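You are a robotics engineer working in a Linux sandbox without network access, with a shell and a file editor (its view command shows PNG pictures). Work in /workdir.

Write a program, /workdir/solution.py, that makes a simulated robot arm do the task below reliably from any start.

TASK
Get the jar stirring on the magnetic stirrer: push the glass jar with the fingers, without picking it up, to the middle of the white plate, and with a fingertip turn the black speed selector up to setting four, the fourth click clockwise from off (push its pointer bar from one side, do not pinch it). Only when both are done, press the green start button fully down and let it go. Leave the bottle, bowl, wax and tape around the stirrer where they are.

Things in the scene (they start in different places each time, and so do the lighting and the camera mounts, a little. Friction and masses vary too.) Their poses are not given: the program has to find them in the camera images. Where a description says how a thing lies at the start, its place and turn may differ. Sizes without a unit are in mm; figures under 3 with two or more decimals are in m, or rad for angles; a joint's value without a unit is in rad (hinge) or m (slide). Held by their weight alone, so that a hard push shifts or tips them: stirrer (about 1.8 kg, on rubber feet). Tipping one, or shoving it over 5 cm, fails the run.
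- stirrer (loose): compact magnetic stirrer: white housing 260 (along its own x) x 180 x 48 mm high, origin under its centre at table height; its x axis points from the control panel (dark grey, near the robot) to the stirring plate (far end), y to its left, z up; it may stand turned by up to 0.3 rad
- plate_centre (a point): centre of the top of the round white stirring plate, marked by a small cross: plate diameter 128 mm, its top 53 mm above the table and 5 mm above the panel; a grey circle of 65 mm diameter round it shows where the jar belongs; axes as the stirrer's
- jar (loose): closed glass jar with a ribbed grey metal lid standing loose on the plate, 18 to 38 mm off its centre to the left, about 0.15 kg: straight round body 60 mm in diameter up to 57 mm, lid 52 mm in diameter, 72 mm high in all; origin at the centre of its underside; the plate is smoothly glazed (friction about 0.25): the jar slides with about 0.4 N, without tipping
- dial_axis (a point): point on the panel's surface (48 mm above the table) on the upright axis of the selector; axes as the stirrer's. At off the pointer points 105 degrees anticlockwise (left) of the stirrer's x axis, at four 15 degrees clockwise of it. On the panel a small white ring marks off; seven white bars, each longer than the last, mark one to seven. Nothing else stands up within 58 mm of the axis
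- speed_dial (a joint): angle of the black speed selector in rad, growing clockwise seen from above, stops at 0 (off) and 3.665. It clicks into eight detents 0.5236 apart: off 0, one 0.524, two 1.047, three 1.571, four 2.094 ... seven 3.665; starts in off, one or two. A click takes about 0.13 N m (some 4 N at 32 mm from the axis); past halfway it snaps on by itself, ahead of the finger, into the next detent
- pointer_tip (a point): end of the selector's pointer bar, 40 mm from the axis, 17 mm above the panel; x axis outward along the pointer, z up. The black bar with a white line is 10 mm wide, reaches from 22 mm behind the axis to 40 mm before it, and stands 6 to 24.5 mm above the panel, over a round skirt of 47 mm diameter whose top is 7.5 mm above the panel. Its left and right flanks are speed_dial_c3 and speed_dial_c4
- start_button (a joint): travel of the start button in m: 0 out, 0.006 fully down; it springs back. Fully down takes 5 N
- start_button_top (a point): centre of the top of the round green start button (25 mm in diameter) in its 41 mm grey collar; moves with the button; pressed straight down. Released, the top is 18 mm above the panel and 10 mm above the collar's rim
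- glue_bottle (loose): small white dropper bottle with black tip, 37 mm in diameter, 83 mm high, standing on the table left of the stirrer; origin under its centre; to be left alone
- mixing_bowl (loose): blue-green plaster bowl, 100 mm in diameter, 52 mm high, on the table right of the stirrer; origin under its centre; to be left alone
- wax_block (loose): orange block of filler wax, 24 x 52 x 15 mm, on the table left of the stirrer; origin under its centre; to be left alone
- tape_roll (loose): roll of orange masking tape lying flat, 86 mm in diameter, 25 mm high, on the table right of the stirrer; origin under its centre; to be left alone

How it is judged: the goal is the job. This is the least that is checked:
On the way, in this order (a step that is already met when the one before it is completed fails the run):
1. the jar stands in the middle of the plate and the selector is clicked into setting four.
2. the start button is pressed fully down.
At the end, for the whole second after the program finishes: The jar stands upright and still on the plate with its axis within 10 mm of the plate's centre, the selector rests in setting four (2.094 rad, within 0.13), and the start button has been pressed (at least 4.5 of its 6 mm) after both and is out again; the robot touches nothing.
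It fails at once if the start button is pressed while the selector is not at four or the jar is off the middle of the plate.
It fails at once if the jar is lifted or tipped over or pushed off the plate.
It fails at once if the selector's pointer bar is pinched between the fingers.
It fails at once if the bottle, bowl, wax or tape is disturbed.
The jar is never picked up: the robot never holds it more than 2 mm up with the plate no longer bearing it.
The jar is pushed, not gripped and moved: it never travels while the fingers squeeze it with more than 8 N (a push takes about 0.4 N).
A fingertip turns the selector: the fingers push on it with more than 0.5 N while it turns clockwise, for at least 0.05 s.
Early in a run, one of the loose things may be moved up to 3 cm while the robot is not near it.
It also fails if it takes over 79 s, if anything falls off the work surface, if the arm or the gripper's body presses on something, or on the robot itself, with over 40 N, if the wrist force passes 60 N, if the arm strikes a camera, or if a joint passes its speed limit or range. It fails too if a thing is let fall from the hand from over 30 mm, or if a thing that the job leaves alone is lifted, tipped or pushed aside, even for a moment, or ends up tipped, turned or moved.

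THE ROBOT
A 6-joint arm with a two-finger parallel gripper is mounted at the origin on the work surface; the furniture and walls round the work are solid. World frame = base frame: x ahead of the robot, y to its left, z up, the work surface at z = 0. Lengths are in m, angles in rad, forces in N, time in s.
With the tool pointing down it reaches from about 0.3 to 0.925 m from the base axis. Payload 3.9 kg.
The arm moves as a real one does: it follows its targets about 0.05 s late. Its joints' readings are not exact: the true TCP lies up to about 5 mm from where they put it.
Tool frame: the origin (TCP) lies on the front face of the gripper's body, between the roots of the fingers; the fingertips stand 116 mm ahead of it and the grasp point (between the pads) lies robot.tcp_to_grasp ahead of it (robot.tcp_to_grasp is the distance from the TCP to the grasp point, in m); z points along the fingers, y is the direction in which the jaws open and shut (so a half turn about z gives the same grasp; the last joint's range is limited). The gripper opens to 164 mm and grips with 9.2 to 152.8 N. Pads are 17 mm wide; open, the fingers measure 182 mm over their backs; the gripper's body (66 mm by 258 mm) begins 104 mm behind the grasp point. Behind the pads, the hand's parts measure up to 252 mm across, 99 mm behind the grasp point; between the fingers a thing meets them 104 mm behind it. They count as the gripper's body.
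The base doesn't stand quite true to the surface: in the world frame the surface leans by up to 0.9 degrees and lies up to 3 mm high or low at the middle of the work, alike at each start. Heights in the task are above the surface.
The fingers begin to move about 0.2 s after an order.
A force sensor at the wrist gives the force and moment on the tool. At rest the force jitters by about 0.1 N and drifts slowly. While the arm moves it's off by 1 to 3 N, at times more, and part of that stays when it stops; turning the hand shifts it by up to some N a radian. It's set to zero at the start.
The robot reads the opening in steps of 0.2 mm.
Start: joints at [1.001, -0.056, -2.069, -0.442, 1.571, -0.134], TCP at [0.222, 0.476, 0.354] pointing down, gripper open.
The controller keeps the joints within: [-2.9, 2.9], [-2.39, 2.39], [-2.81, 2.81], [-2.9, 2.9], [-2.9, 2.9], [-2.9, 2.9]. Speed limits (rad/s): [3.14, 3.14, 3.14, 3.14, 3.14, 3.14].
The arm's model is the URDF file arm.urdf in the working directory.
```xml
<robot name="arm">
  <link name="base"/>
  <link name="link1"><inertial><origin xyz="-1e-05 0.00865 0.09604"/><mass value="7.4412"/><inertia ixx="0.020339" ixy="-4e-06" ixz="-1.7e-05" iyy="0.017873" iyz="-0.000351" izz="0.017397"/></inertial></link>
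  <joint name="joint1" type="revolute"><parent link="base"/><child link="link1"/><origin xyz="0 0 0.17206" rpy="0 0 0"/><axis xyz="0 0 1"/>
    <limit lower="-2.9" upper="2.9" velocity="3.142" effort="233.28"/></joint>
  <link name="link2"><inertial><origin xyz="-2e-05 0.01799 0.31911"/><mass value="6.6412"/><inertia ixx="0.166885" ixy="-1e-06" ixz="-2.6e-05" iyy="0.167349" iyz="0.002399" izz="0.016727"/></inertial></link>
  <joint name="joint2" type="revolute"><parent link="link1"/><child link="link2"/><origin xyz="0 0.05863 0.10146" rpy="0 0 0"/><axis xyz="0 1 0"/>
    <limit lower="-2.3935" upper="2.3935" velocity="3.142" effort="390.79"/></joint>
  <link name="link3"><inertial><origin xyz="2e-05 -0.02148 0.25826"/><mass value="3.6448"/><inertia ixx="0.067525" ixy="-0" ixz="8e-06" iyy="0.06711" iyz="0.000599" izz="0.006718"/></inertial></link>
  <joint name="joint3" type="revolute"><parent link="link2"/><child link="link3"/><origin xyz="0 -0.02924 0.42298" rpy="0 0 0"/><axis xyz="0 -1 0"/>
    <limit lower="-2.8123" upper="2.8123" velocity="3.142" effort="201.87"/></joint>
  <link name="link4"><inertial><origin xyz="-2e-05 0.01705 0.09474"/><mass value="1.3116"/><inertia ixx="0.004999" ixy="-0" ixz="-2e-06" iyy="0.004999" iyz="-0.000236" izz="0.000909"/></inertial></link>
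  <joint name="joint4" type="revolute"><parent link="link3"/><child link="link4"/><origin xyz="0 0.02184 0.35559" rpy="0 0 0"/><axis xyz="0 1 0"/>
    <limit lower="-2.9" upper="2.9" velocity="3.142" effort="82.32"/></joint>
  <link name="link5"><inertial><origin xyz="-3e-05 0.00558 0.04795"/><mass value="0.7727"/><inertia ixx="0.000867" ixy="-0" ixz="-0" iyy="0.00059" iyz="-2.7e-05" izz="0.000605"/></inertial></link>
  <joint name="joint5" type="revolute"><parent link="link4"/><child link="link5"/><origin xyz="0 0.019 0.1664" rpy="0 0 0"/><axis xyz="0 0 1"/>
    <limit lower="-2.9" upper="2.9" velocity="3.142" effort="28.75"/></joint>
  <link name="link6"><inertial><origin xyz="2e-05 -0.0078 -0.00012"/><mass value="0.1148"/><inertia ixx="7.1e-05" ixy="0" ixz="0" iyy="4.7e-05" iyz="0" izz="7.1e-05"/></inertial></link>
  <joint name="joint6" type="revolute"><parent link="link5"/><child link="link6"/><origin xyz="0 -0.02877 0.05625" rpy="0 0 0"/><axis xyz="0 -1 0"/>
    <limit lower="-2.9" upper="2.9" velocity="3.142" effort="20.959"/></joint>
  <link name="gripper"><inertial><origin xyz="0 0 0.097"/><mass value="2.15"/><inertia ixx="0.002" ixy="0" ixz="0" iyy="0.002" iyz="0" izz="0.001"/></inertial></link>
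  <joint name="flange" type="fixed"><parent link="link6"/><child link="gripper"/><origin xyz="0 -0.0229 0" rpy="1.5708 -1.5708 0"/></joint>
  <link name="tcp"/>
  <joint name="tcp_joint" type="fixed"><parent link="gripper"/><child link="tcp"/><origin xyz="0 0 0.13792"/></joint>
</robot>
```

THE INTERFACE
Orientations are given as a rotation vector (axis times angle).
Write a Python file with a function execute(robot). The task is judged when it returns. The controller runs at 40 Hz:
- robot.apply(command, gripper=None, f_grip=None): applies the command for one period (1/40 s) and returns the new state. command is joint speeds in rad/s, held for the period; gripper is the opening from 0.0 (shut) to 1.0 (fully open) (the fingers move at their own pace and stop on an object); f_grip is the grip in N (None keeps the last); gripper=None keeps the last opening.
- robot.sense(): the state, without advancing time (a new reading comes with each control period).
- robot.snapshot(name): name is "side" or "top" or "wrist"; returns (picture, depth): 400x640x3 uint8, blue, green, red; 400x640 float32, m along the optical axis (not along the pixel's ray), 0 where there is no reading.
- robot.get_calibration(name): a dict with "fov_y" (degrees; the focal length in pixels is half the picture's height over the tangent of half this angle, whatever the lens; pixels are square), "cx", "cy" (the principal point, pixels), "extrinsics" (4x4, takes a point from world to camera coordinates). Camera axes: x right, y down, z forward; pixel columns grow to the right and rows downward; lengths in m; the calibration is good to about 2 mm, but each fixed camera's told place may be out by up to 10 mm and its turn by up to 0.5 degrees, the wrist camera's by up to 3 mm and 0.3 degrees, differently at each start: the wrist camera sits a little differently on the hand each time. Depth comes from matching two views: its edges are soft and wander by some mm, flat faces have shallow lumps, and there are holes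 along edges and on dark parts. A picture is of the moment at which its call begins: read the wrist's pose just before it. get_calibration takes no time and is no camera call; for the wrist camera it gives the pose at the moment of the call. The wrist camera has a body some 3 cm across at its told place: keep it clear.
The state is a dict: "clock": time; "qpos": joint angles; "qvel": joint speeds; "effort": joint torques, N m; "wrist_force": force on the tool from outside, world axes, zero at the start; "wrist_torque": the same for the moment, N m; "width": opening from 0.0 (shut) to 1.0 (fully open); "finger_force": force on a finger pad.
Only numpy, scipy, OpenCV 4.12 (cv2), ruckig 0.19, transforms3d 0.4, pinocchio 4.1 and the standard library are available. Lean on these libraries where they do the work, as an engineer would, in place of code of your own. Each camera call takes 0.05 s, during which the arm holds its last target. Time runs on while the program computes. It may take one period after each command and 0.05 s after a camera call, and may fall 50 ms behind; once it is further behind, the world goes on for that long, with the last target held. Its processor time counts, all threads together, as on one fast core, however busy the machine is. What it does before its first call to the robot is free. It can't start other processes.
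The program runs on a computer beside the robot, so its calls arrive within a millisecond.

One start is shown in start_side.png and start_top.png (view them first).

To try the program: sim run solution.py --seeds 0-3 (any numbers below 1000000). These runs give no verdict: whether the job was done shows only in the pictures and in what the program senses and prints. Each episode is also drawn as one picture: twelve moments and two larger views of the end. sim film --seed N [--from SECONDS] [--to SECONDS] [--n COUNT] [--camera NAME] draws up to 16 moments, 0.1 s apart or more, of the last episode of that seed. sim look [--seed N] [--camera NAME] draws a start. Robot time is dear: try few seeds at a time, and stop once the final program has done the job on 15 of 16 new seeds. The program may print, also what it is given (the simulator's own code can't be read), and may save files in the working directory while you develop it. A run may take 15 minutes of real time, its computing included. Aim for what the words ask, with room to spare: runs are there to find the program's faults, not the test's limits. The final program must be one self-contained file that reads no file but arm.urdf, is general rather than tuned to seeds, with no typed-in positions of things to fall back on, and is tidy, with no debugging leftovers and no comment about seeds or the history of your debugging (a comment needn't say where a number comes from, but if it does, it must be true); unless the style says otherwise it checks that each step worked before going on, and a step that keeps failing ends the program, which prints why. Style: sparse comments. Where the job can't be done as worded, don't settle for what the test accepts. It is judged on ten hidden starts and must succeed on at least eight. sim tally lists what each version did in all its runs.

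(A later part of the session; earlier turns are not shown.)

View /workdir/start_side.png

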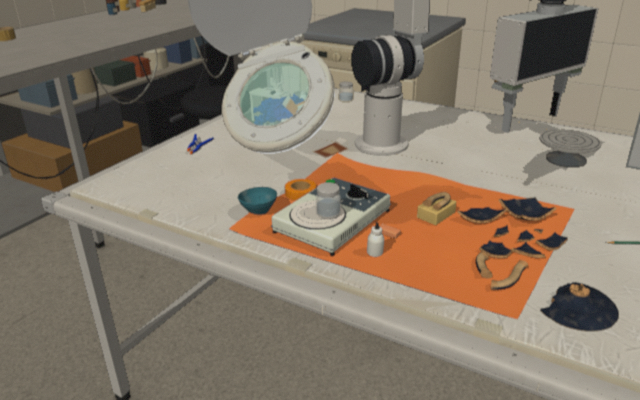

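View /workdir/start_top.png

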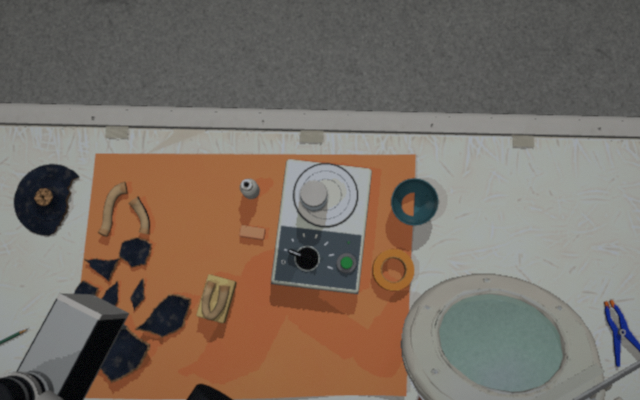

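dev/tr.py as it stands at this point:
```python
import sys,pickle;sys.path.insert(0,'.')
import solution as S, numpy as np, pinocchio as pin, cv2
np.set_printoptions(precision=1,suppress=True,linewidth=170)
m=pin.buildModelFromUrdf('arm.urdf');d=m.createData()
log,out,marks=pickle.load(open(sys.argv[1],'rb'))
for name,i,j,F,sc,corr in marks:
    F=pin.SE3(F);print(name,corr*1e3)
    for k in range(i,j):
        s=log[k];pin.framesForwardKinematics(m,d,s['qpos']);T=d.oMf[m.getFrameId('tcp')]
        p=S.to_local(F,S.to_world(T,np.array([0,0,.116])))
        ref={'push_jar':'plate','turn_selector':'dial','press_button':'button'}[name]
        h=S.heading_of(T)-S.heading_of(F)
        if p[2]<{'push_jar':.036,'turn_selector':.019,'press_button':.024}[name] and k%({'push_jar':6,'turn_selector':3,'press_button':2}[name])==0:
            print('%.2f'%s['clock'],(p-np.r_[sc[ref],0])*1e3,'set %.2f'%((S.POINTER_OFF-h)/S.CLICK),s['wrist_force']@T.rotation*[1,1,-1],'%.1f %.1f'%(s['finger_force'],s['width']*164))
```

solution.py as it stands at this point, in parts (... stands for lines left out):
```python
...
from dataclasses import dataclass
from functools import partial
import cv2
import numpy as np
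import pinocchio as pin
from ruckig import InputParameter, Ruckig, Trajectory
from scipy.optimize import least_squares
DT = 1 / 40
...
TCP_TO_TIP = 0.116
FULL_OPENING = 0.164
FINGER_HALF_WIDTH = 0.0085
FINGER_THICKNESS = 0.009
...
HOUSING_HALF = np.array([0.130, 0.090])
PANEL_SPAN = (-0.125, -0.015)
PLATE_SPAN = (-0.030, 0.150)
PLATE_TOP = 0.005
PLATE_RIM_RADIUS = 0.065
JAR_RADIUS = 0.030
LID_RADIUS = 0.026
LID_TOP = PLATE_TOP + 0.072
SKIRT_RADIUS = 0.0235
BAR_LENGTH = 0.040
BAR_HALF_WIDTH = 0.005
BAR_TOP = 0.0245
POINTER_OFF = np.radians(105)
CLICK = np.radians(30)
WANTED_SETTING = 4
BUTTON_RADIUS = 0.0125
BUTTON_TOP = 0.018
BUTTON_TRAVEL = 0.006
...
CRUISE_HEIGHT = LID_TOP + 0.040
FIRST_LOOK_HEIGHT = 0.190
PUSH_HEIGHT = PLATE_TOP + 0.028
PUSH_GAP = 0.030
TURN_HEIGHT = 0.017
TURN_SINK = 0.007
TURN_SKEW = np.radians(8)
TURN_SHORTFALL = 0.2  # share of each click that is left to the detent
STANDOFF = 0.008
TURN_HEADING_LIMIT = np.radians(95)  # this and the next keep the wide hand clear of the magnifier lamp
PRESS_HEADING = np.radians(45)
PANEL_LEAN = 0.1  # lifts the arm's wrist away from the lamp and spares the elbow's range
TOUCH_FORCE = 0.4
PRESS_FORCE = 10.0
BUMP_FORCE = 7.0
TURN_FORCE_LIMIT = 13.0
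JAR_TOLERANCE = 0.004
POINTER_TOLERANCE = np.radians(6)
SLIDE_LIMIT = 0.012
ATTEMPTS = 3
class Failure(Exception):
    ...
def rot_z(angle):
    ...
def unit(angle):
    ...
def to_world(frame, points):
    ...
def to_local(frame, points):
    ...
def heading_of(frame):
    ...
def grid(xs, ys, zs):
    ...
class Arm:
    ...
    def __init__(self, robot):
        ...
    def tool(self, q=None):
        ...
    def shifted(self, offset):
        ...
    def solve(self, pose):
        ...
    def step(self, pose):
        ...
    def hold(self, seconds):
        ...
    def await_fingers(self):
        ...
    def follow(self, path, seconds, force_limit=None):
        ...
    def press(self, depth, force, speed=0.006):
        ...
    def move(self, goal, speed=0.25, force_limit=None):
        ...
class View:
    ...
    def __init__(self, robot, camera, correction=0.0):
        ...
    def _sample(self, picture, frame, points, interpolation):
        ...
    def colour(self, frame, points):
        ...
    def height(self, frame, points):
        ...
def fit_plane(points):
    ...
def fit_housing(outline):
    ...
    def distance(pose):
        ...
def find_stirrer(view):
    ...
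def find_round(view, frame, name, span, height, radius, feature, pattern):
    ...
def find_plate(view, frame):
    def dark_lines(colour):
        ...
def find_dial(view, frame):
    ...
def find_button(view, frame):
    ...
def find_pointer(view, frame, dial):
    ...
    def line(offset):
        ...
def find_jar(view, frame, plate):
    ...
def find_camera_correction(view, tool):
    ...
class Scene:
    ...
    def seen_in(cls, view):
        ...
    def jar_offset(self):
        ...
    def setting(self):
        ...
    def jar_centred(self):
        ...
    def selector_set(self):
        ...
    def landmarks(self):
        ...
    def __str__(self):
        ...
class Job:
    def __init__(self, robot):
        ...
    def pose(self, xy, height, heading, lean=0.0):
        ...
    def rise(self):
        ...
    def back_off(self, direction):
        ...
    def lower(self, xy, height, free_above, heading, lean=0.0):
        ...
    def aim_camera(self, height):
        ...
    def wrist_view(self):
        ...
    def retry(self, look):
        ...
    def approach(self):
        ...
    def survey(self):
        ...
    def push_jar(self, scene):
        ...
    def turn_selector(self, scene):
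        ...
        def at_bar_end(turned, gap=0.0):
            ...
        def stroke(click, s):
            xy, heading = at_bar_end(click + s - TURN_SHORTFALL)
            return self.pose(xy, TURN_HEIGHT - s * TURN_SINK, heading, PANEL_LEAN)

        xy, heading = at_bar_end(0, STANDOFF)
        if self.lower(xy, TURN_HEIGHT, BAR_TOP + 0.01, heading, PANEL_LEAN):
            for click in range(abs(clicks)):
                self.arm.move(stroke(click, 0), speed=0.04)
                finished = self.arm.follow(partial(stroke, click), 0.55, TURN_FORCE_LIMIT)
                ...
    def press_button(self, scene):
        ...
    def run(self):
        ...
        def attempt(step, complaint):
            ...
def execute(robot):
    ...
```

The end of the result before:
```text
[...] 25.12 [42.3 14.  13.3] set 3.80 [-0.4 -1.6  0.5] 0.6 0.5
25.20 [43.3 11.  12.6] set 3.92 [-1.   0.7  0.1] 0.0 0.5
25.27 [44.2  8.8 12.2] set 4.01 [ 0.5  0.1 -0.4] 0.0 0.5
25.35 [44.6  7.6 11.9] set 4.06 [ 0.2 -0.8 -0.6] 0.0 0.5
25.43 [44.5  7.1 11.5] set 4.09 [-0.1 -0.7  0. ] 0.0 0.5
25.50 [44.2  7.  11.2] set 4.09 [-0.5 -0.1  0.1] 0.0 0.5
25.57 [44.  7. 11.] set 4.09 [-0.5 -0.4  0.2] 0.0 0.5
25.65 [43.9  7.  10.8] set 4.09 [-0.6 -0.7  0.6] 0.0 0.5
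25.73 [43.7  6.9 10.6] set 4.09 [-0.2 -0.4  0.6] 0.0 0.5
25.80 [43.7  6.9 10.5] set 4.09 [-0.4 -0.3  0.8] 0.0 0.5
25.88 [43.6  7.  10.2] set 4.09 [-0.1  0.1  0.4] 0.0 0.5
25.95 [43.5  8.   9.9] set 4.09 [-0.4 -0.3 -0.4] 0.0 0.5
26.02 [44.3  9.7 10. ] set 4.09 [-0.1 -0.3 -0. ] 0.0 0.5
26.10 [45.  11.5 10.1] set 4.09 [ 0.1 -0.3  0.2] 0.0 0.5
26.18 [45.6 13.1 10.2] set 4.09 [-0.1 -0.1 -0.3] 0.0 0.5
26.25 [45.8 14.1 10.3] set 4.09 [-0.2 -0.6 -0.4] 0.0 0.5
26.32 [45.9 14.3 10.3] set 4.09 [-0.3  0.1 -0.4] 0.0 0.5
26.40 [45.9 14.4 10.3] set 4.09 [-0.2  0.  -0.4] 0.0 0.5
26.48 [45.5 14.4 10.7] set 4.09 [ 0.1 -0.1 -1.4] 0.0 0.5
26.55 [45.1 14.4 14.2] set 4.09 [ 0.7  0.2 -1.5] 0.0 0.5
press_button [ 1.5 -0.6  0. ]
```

```bash
cd /workdir; sed 's/partial(stroke, click), 0.55,/partial(stroke, click), [2.5,1.0,0.55,0.33][click],/; s/^        heading = PRESS_HEADING.*/        raise Failure("experiment over")/' solution.py | cat - dev/tail.py > dev/logged.py; sim run dev/logged.py --seeds 52004 | tee dev/o.txt; sed -i "s/'turn_selector':3/'turn_selector':1/" dev/tr.py; python3 dev/tr.py dev/r_$(grep -oP 'log \K-?\d+' dev/o.txt).pkl | sed -n '/turn_sel/,/press_b/p' | awk '$(NF-1)>0.5'
```

```text
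seed 52004: ran (32.67 s, 0.05 s of it while the program computed)
  peaks (forces smoothed over 0.04 s; joint_speed as a share of its limit): {'wrist_N': 5.04, 'joint_speed': 0.47}
  printed:
    4.0 s: stirrer at (529, 158) mm, jar 30.9 mm off centre, selector at 0.02
    12.9 s: stirrer at (528, 158) mm, jar 1.7 mm off centre, selector at 0.02
    31.3 s: stirrer at (528, 158) mm, jar 1.8 mm off centre, selector at 4.02
    stopped: experiment over
    log 11969
seed 52004 drawn, picture: /workdir/pics/film_29_52004.png
1 run
19.23 [-22.8  37.6  15.7] set 0.52 [-0.4 -1.1  0.7] 0.6 0.5
19.25 [-22.6  37.7  15.6] set 0.52 [-0.8 -1.7  1.3] 0.9 0.5
19.27 [-22.4  37.8  15.5] set 0.52 [-0.4 -1.9  1.6] 0.9 0.5
19.30 [-22.2  37.9  15.5] set 0.52 [-0.7 -2.4  1.8] 1.1 0.5
19.32 [-22.   37.9  15.4] set 0.52 [-0.9 -2.8  2. ] 1.3 0.5
19.35 [-21.9  38.   15.3] set 0.52 [-1.4 -3.5  2.1] 1.6 0.5
19.38 [-21.6  38.1  15.3] set 0.52 [-0.7 -3.3  1.4] 1.5 0.5
19.40 [-21.4  38.2  15.2] set 0.52 [-0.9 -3.9  2.2] 1.7 0.5
19.43 [-21.3  38.3  15.1] set 0.52 [-0.9 -4.4  2.3] 2.0 0.5
19.45 [-21.   38.4  15.1] set 0.52 [-1.  -4.4  3.1] 2.0 0.5
19.48 [-20.8  38.4  15. ] set 0.52 [-0.9 -3.6  2.2] 1.7 0.5
19.50 [-20.6  38.5  15. ] set 0.52 [-0.5 -3.7  2.3] 1.7 0.5
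19.52 [-20.4  38.6  14.9] set 0.52 [-0.6 -3.9  2.9] 1.8 0.5
19.55 [-20.1  38.7  14.9] set 0.52 [-0.5 -3.8  3.5] 2.0 0.5
19.57 [-19.9  38.8  14.8] set 0.52 [ 0.1 -3.8  2.4] 1.7 0.5
19.60 [-19.7  38.8  14.7] set 0.52 [ 0.3 -3.6  3.1] 1.8 0.5
19.62 [-19.5  38.9  14.7] set 0.52 [ 0.3 -4.   3.2] 1.8 0.5
19.65 [-19.2  39.   14.6] set 0.52 [ 0.  -3.2  2.6] 1.6 0.5
19.68 [-19.   39.1  14.6] set 0.52 [ 0.1 -3.1  2.5] 1.6 0.5
19.70 [-18.8  39.1  14.5] set 0.52 [ 0.4 -2.8  2.6] 1.5 0.5
19.73 [-18.6  39.2  14.5] set 0.52 [ 0.1 -2.6  2.9] 1.3 0.5
19.75 [-18.4  39.3  14.4] set 0.53 [ 0.3 -2.3  2.6] 1.3 0.5
19.77 [-18.2  39.4  14.3] set 0.54 [ 0.1 -2.3  2.1] 1.3 0.5
19.80 [-18.   39.5  14.2] set 0.55 [-0.3 -3.1  2.3] 1.4 0.5
19.82 [-17.8  39.6  14.2] set 0.56 [-0.1 -3.4  2.3] 1.5 0.5
19.85 [-17.6  39.7  14.1] set 0.57 [-0.1 -2.7  1.7] 1.1 0.5
19.88 [-17.4  39.8  14. ] set 0.58 [-0.3 -3.   1.1] 1.1 0.5
19.90 [-17.2  39.9  13.9] set 0.59 [ 0.7 -2.7  2. ] 1.1 0.5
19.93 [-17.   40.   13.8] set 0.60 [ 0.7 -2.2  2.2] 1.1 0.5
19.95 [-16.8  40.1  13.8] set 0.61 [ 0.8 -2.5  1.9] 1.0 0.5
19.98 [-16.5  40.2  13.7] set 0.62 [ 0.2 -2.4  1.2] 0.9 0.5
20.00 [-16.3  40.2  13.6] set 0.63 [ 0.7 -1.9  1.1] 0.9 0.5
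20.02 [-16.1  40.3  13.6] set 0.64 [ 1.  -2.2  0.9] 0.8 0.5
20.05 [-15.9  40.4  13.5] set 0.64 [ 1.1 -1.8  1.5] 0.8 0.5
20.07 [-15.7  40.5  13.4] set 0.65 [ 1.3 -1.5  1.9] 0.7 0.5
20.10 [-15.5  40.6  13.3] set 0.66 [ 0.8 -2.1  1.3] 0.7 0.5
20.12 [-15.3  40.6  13.3] set 0.67 [ 0.6 -1.8  1.6] 0.7 0.5
20.20 [-14.6  40.9  13.1] set 0.70 [ 0.1 -1.5  0.3] 0.6 0.5
20.23 [-14.4  40.9  13. ] set 0.71 [-0.  -1.7  1. ] 0.6 0.5
22.82 [-2.3 43.9 16.3] set 1.28 [-0.4 -1.4  0.2] 0.6 0.5
22.85 [-1.8 44.  16.1] set 1.30 [-0.3 -1.9  1.5] 1.0 0.5
22.88 [-1.3 44.1 15.9] set 1.33 [-0.  -2.7  2.4] 1.3 0.5
22.90 [-0.8 44.2 15.7] set 1.35 [-1.6 -3.8  3.2] 1.8 0.5
22.93 [-0.3 44.3 15.5] set 1.38 [-1.3 -3.5  3.6] 2.0 0.5
22.95 [ 0.2 44.4 15.3] set 1.40 [-1.6 -3.9  3.5] 2.2 0.5
22.98 [ 0.8 44.4 15.1] set 1.43 [-1.4 -3.   2.8] 1.9 0.5
23.00 [ 1.4 44.5 15. ] set 1.45 [-0.3 -3.   2.7] 1.8 0.5
23.02 [ 2.  44.5 14.9] set 1.47 [ 0.6 -3.1  2.9] 1.7 0.5
23.05 [ 2.6 44.5 14.7] set 1.50 [-0.4 -3.2  3.9] 1.8 0.5
23.07 [ 3.2 44.5 14.6] set 1.52 [ 0.7 -3.6  3. ] 1.5 0.5
23.10 [ 3.8 44.5 14.4] set 1.55 [-0.  -3.5  3.9] 1.5 0.5
23.12 [ 4.4 44.4 14.2] set 1.57 [ 0.  -3.6  3.4] 1.5 0.5
23.15 [ 5.  44.4 14.1] set 1.60 [-0.5 -3.5  3.1] 1.3 0.5
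23.18 [ 5.6 44.3 13.9] set 1.62 [ 0.6 -2.8  2.5] 1.3 0.5
23.20 [ 6.1 44.3 13.8] set 1.65 [-0.  -2.6  1.7] 1.3 0.5
23.23 [ 6.7 44.2 13.6] set 1.67 [ 0.1 -2.   1.1] 0.9 0.5
23.25 [ 7.3 44.1 13.4] set 1.70 [ 0.4 -1.8  1.4] 0.9 0.5
23.27 [ 7.9 44.  13.3] set 1.72 [-0.1 -2.1  1.1] 0.7 0.5
23.30 [ 8.4 43.9 13.1] set 1.75 [ 0.1 -1.   0.8] 0.6 0.5
25.20 [19.7 39.2 16.5] set 2.27 [-2.  -2.8  1.9] 1.1 0.5
25.23 [20.4 38.8 16.3] set 2.31 [-1.4 -3.4  2.6] 1.8 0.5
25.25 [21.2 38.5 16. ] set 2.35 [-1.5 -3.9  3.3] 2.1 0.5
25.27 [22.1 38.1 15.7] set 2.39 [-1.  -4.2  3. ] 2.2 0.5
25.30 [23.  37.7 15.5] set 2.43 [-1.  -4.2  3.1] 1.9 0.5
25.32 [23.9 37.2 15.2] set 2.48 [-0.1 -4.5  3.2] 1.9 0.5
25.35 [24.9 36.7 14.9] set 2.52 [ 0.7 -4.2  2. ] 1.7 0.5
25.38 [25.8 36.1 14.6] set 2.57 [ 0.6 -3.8  2.8] 1.4 0.5
25.40 [26.6 35.6 14.3] set 2.62 [ 1.4 -4.2  2.7] 1.3 0.5
25.43 [27.5 35.  14. ] set 2.66 [ 1.4 -3.2  1.8] 1.1 0.5
25.45 [28.3 34.3 13.7] set 2.71 [ 0.4 -2.3  1.2] 0.9 0.5
25.48 [29.1 33.6 13.4] set 2.75 [ 0.4 -1.7  1.5] 0.8 0.5
25.50 [29.9 32.8 13. ] set 2.80 [-0.2 -1.1  0.6] 0.6 0.5
27.18 [36.7 24.3 16.5] set 3.28 [-2.3 -2.1  2.4] 1.1 0.5
27.20 [37.3 23.4 16.2] set 3.33 [-2.3 -3.7  4.2] 2.0 0.5
27.23 [38.  22.6 15.9] set 3.39 [-2.1 -4.   4.2] 2.1 0.5
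27.25 [38.8 21.5 15.6] set 3.45 [-2.2 -4.6  3.7] 2.0 0.5
27.27 [39.5 20.4 15.2] set 3.51 [-1.2 -3.5  4. ] 1.9 0.5
27.30 [40.3 19.1 14.9] set 3.58 [-1.  -2.8  4. ] 1.6 0.5
27.32 [41.  17.8 14.5] set 3.64 [ 0.5 -3.1  4.4] 1.5 0.5
27.35 [41.5 16.4 14.1] set 3.70 [ 0.2 -1.8  3.8] 1.2 0.5
27.38 [42.1 14.9 13.7] set 3.77 [ 0.6 -1.1  2.2] 0.9 0.5
27.40 [42.5 13.5 13.2] set 3.82 [ 0.  -0.7  1.6] 0.6 0.5
```

```bash
cd /workdir; sed -n '/^import dataclasses/,$p' dev/fault.py > dev/ft.py; cat solution.py dev/ft.py > dev/fault.py; sim run dev/fault.py --seeds 35 | grep -v drawn; awk 'length>120' solution.py; sed -n 40,66p solution.py
```

```bash
cd /workdir; sim run solution.py --seeds 7300-7307 | grep -v drawn
```

```text
seed 35: ran (56.73 s, 0.06 s of it while the program computed)
  peaks (forces smoothed over 0.04 s; joint_speed as a share of its limit): {'wrist_N': 15.12, 'joint_speed': 0.56}
  printed:
    5.0 s: stirrer at (505, 62) mm, jar 26.2 mm off centre, selector at 2.00
    14.5 s: stirrer at (505, 63) mm, jar 14.7 mm off centre, selector at 2.02
    23.0 s: stirrer at (505, 63) mm, jar 1.8 mm off centre, selector at 2.02
    36.2 s: stirrer at (505, 63) mm, jar 1.9 mm off centre, selector at 4.94
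    44.9 s: stirrer at (505, 63) mm, jar 2.5 mm off centre, selector at 3.98
    start button pressed by 6.6 mm
    55.4 s: stirrer at (505, 63) mm, jar 2.0 mm off centre, selector at 3.98
    done: jar centred, selector at four, start button pressed and released
1 run
BUTTON_TRAVEL = 0.006

# Plan
CRUISE_HEIGHT = LID_TOP + 0.040
FIRST_LOOK_HEIGHT = 0.190
PUSH_HEIGHT = PLATE_TOP + 0.028
PUSH_GAP = 0.030
TURN_HEIGHT = 0.017
TURN_SINK = 0.007
TURN_SKEW = np.radians(8)
TURN_SHORTFALL = 0.2  # share of each click that is left to the detent
STANDOFF = 0.008
TURN_HEADING_LIMIT = np.radians(95)  # this and the next keep the wide hand clear of the magnifier lamp
PRESS_HEADING = np.radians(45)
PANEL_LEAN = 0.1  # lifts the arm's wrist away from the lamp and spares the elbow's range
TOUCH_FORCE = 0.4
PRESS_FORCE = 10.0
BUMP_FORCE = 7.0
TURN_FORCE_LIMIT = 13.0
JAR_TOLERANCE = 0.004
POINTER_TOLERANCE = np.radians(6)
SLIDE_LIMIT = 0.012
ATTEMPTS = 3


class Failure(Exception):
    pass
```

```text
seed 7300: ran (39.73 s, 0.25 s of it while the program computed)
  peaks (forces smoothed over 0.04 s; joint_speed as a share of its limit): {'wrist_N': 14.4, 'joint_speed': 0.49}
  printed:
    4.5 s: stirrer at (515, 53) mm, jar 22.4 mm off centre, selector at 1.02
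    12.8 s: stirrer at (515, 53) mm, jar 2.6 mm off centre, selector at 1.02
    26.8 s: stirrer at (515, 53) mm, jar 2.6 mm off centre, selector at 4.00
    start button pressed by 6.7 mm
    38.4 s: stirrer at (515, 53) mm, jar 2.4 mm off centre, selector at 4.00
    done: jar centred, selector at four, start button pressed and released
seed 7301: ran (37.59 s, 0.27 s of it while the program computed)
  peaks (forces smoothed over 0.04 s; joint_speed as a share of its limit): {'wrist_N': 15.3, 'joint_speed': 0.49}
  printed:
    4.4 s: stirrer at (525, 158) mm, jar 25.5 mm off centre, selector at 2.04
    12.7 s: stirrer at (526, 158) mm, jar 1.2 mm off centre, selector at 2.04
    24.3 s: stirrer at (525, 158) mm, jar 1.3 mm off centre, selector at 4.00
    start button pressed by 6.6 mm
    36.3 s: stirrer at (525, 158) mm, jar 1.1 mm off centre, selector at 4.02
    done: jar centred, selector at four, start button pressed and released
seed 7302: ran (37.18 s, 0.08 s of it while the program computed)
  peaks (forces smoothed over 0.04 s; joint_speed as a share of its limit): {'wrist_N': 15.12, 'joint_speed': 0.49}
  printed:
    4.3 s: stirrer at (507, 137) mm, jar 24.7 mm off centre, selector at 2.02
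    12.6 s: stirrer at (507, 137) mm, jar 1.5 mm off centre, selector at 2.02
    24.1 s: stirrer at (507, 137) mm, jar 1.9 mm off centre, selector at 4.00
    start button pressed by 6.6 mm
    35.9 s: stirrer at (507, 137) mm, jar 1.2 mm off centre, selector at 4.02
    done: jar centred, selector at four, start button pressed and released
seed 7303: ran (40.3 s, 0.05 s of it while the program computed)
  peaks (forces smoothed over 0.04 s; joint_speed as a share of its limit): {'wrist_N': 14.12, 'joint_speed': 0.49}
  printed:
    4.2 s: stirrer at (548, 136) mm, jar 32.2 mm off centre, selector at 1.02
    13.3 s: stirrer at (548, 136) mm, jar 1.5 mm off centre, selector at 1.02
    27.3 s: stirrer at (548, 136) mm, jar 1.0 mm off centre, selector at 4.00
    start button pressed by 6.5 mm
    39.0 s: stirrer at (548, 136) mm, jar 1.3 mm off centre, selector at 4.00
    done: jar centred, selector at four, start button pressed and released
seed 7304: ran (38.83 s, 0.15 s of it while the program computed)
  peaks (forces smoothed over 0.04 s; joint_speed as a share of its limit): {'wrist_N': 15.59, 'joint_speed': 0.51}
  printed:
    4.1 s: stirrer at (486, 111) mm, jar 25.9 mm off centre, selector at 1.00
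    12.2 s: stirrer at (485, 111) mm, jar 0.7 mm off centre, selector at 1.02
    26.2 s: stirrer at (485, 111) mm, jar 1.0 mm off centre, selector at 4.00
    start button pressed by 6.6 mm
    37.5 s: stirrer at (486, 110) mm, jar 0.7 mm off centre, selector at 3.98
    done: jar centred, selector at four, start button pressed and released
seed 7305: ran (39.58 s, 0.13 s of it while the program computed)
  peaks (forces smoothed over 0.04 s; joint_speed as a share of its limit): {'wrist_N': 14.55, 'joint_speed': 0.49}
  printed:
    4.2 s: stirrer at (509, 180) mm, jar 32.7 mm off centre, selector at 1.02
    13.2 s: stirrer at (509, 181) mm, jar 2.3 mm off centre, selector at 1.02
    27.2 s: stirrer at (509, 180) mm, jar 1.8 mm off centre, selector at 4.00
    start button pressed by 6.6 mm
    38.3 s: stirrer at (509, 180) mm, jar 2.5 mm off centre, selector at 4.00
    done: jar centred, selector at four, start button pressed and released
seed 7306: ran (38.23 s, 0.07 s of it while the program computed)
  peaks (forces smoothed over 0.04 s; joint_speed as a share of its limit): {'wrist_N': 16.51, 'joint_speed': 0.48}
  printed:
    4.2 s: stirrer at (519, 201) mm, jar 31.5 mm off centre, selector at 2.04
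    12.9 s: stirrer at (519, 201) mm, jar 2.5 mm off centre, selector at 2.06
    24.5 s: stirrer at (519, 201) mm, jar 2.6 mm off centre, selector at 4.02
    start button pressed by 6.7 mm
    36.9 s: stirrer at (518, 201) mm, jar 2.1 mm off centre, selector at 4.00
    done: jar centred, selector at four, start button pressed and released
seed 7307: ran (37.6 s, 0.12 s of it while the program computed)
  peaks (forces smoothed over 0.04 s; joint_speed as a share of its limit): {'wrist_N': 15.03, 'joint_speed': 0.48}
  printed:
    4.3 s: stirrer at (537, 176) mm, jar 26.7 mm off centre, selector at 2.02
    12.9 s: stirrer at (537, 176) mm, jar 1.4 mm off centre, selector at 2.02
    24.4 s: stirrer at (538, 176) mm, jar 1.1 mm off centre, selector at 4.02
    start button pressed by 6.6 mm
    36.3 s: stirrer at (538, 175) mm, jar 1.1 mm off centre, selector at 4.00
    done: jar centred, selector at four, start button pressed and released
8 run
```

```bash
cd /workdir; sim run solution.py --seeds 640100-640107 | grep -v drawn; sim tally | tail -3; python3 -c "
import cv2,numpy as np,glob
a=[cv2.imread(glob.glob(f'pics/film_*_{i}.png')[0])[700:970,90:490] for i in [*range(7300,7308),*range(640100,640108)]]
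cv2.imwrite('dev/v.png',np.vstack([np.hstack(a[i:i+4]) for i in range(0,16,4)]))"
```

View /workdir/dev/v.png

```text
seed 640100: ran (37.35 s, 0.15 s of it while the program computed)
  peaks (forces smoothed over 0.04 s; joint_speed as a share of its limit): {'wrist_N': 13.68, 'joint_speed': 0.48}
  printed:
    4.3 s: stirrer at (544, 114) mm, jar 34.7 mm off centre, selector at 2.04
    13.2 s: stirrer at (544, 115) mm, jar 2.0 mm off centre, selector at 2.04
    24.8 s: stirrer at (544, 115) mm, jar 2.2 mm off centre, selector at 4.00
    start button pressed by 6.5 mm
    36.0 s: stirrer at (545, 115) mm, jar 2.2 mm off centre, selector at 4.02
    done: jar centred, selector at four, start button pressed and released
seed 640101: ran (42.43 s, 0.21 s of it while the program computed)
  peaks (forces smoothed over 0.04 s; joint_speed as a share of its limit): {'wrist_N': 14.89, 'joint_speed': 0.48}
  printed:
    4.2 s: stirrer at (516, 175) mm, jar 24.3 mm off centre, selector at 0.06
    12.5 s: stirrer at (516, 175) mm, jar 2.3 mm off centre, selector at 0.04
    29.0 s: stirrer at (516, 175) mm, jar 2.2 mm off centre, selector at 4.00
    start button pressed by 6.6 mm
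    41.1 s: stirrer at (516, 175) mm, jar 2.0 mm off centre, selector at 4.00
    done: jar centred, selector at four, start button pressed and released
seed 640102: ran (41.43 s, 0.18 s of it while the program computed)
  peaks (forces smoothed over 0.04 s; joint_speed as a share of its limit): {'wrist_N': 13.95, 'joint_speed': 0.51}
  printed:
    4.4 s: stirrer at (541, 25) mm, jar 29.8 mm off centre, selector at 0.00
    12.8 s: stirrer at (542, 25) mm, jar 1.8 mm off centre, selector at 0.02
    29.2 s: stirrer at (542, 25) mm, jar 1.6 mm off centre, selector at 4.04
    start button pressed by 6.5 mm
    40.1 s: stirrer at (542, 25) mm, jar 1.7 mm off centre, selector at 4.02
    done: jar centred, selector at four, start button pressed and released
seed 640103: ran (41.98 s, 0.16 s of it while the program computed)
  peaks (forces smoothed over 0.04 s; joint_speed as a share of its limit): {'wrist_N': 15.56, 'joint_speed': 0.49}
  printed:
    4.3 s: stirrer at (512, 83) mm, jar 24.1 mm off centre, selector at 0.02
    12.8 s: stirrer at (511, 83) mm, jar 0.6 mm off centre, selector at 0.04
    29.1 s: stirrer at (512, 83) mm, jar 0.4 mm off centre, selector at 4.02
    start button pressed by 6.6 mm
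    40.7 s: stirrer at (512, 83) mm, jar 0.3 mm off centre, selector at 4.00
    done: jar centred, selector at four, start button pressed and released
seed 640104: ran (37.27 s, 0.29 s of it while the program computed)
  peaks (forces smoothed over 0.04 s; joint_speed as a share of its limit): {'wrist_N': 15.96, 'joint_speed': 0.51}
  printed:
    3.9 s: stirrer at (505, 164) mm, jar 24.5 mm off centre, selector at 2.04
    12.6 s: stirrer at (505, 164) mm, jar 1.4 mm off centre, selector at 2.04
    24.2 s: stirrer at (505, 164) mm, jar 1.8 mm off centre, selector at 3.98
    start button pressed by 6.6 mm
    36.0 s: stirrer at (505, 164) mm, jar 1.9 mm off centre, selector at 3.96
    done: jar centred, selector at four, start button pressed and released
seed 640105: ran (41.81 s, 0.26 s of it while the program computed)
  peaks (forces smoothed over 0.04 s; joint_speed as a share of its limit): {'wrist_N': 15.14, 'joint_speed': 0.49}
  printed:
    4.3 s: stirrer at (519, 171) mm, jar 30.5 mm off centre, selector at 0.04
    12.6 s: stirrer at (519, 171) mm, jar 0.6 mm off centre, selector at 0.02
    29.0 s: stirrer at (519, 171) mm, jar 0.7 mm off centre, selector at 4.00
    start button pressed by 6.6 mm
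    40.5 s: stirrer at (519, 171) mm, jar 1.1 mm off centre, selector at 4.02
    done: jar centred, selector at four, start button pressed and released
seed 640106: ran (40.17 s, 0.52 s of it while the program computed)
  peaks (forces smoothed over 0.04 s; joint_speed as a share of its limit): {'wrist_N': 13.53, 'joint_speed': 0.48}
  printed:
    4.6 s: stirrer at (543, 68) mm, jar 31.1 mm off centre, selector at 1.02
    12.8 s: stirrer at (543, 68) mm, jar 2.5 mm off centre, selector at 1.04
    26.8 s: stirrer at (543, 68) mm, jar 2.6 mm off centre, selector at 3.98
    start button pressed by 6.6 mm
    38.9 s: stirrer at (544, 68) mm, jar 2.6 mm off centre, selector at 3.98
    done: jar centred, selector at four, start button pressed and released
seed 640107: ran (39.77 s, 0.47 s of it while the program computed)
  peaks (forces smoothed over 0.04 s; joint_speed as a share of its limit): {'wrist_N': 16.83, 'joint_speed': 0.52}
  printed:
    4.2 s: stirrer at (512, 24) mm, jar 36.0 mm off centre, selector at 1.04
    13.3 s: stirrer at (512, 24) mm, jar 3.4 mm off centre, selector at 1.06
    27.2 s: stirrer at (512, 24) mm, jar 3.1 mm off centre, selector at 4.04
    start button pressed by 6.6 mm
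    38.5 s: stirrer at (512, 24) mm, jar 3.4 mm off centre, selector at 4.02
    done: jar centred, selector at four, start button pressed and released
8 run
version 10, dev/logged.py: 1 runs, on seeds 52004; peak wrist force 5 N, highest fall 0 mm, largest shift of a thing to be left alone 0 mm
version 11, dev/fault.py: 1 runs, on seeds 35; peak wrist force 15 N, highest fall 0 mm, largest shift of a thing to be left alone 0 mm
version 12, solution.py as it stands: 16 runs, on seeds 7300-7307,640100-640107; peak wrist force 17 N, highest fall 0 mm, largest shift of a thing to be left alone 1 mm
```

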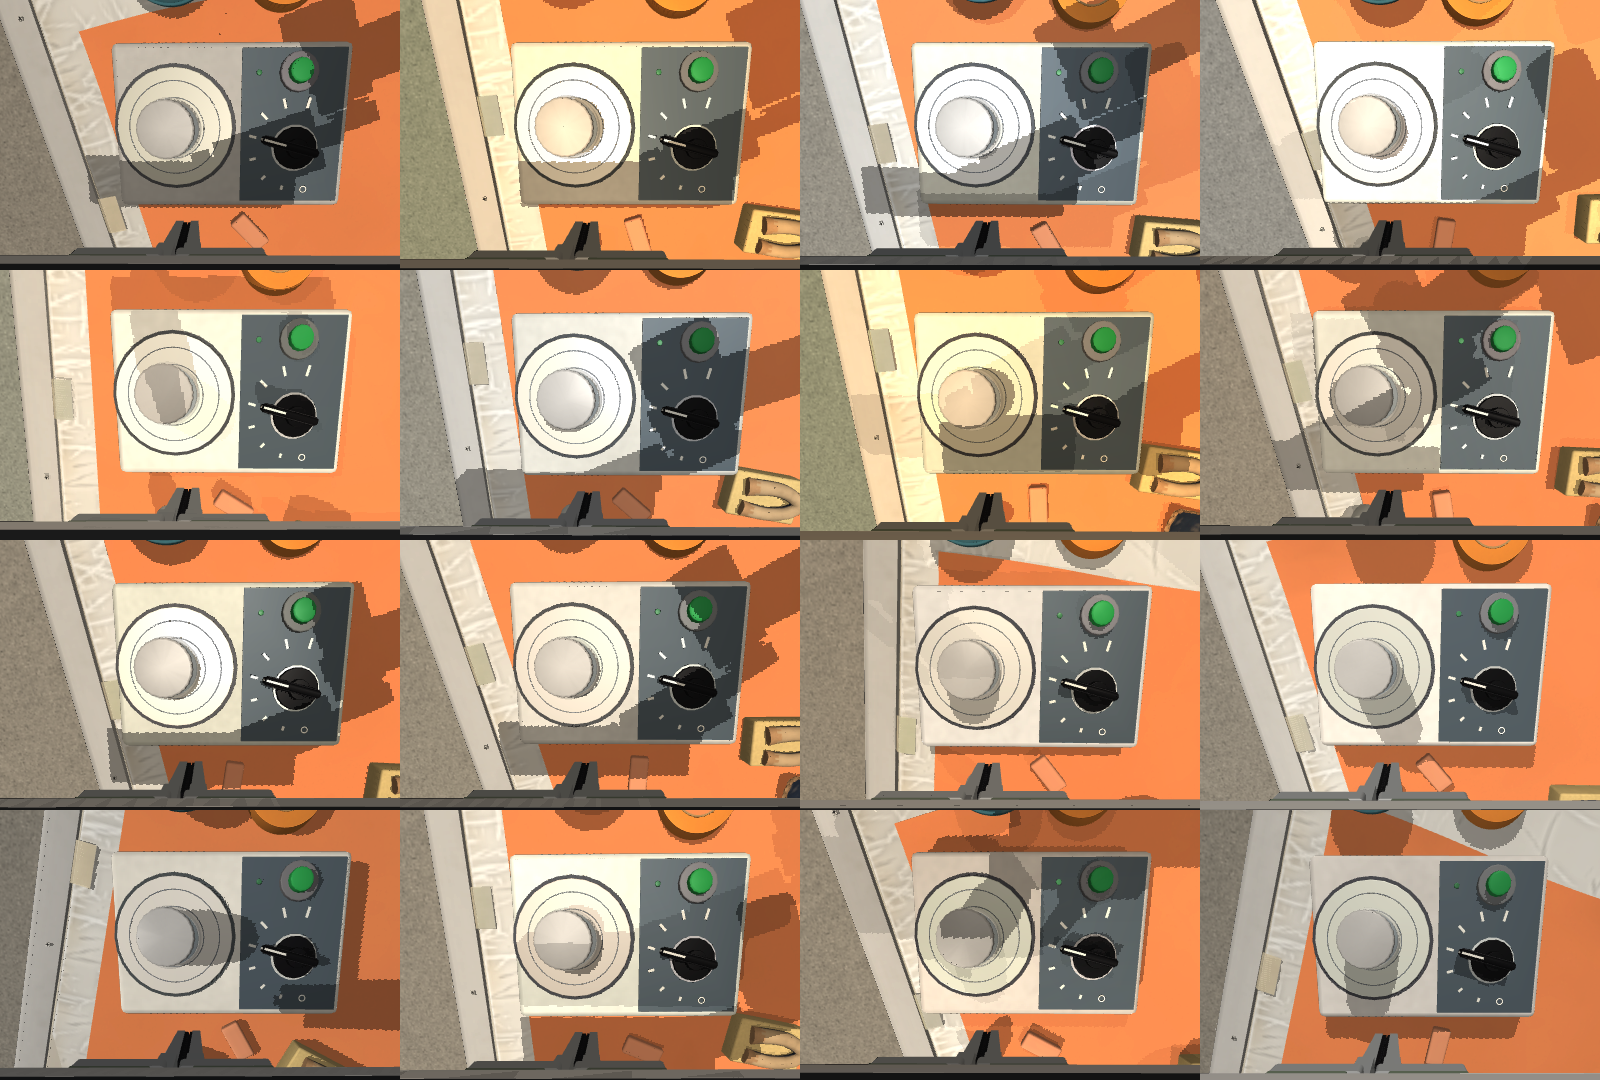

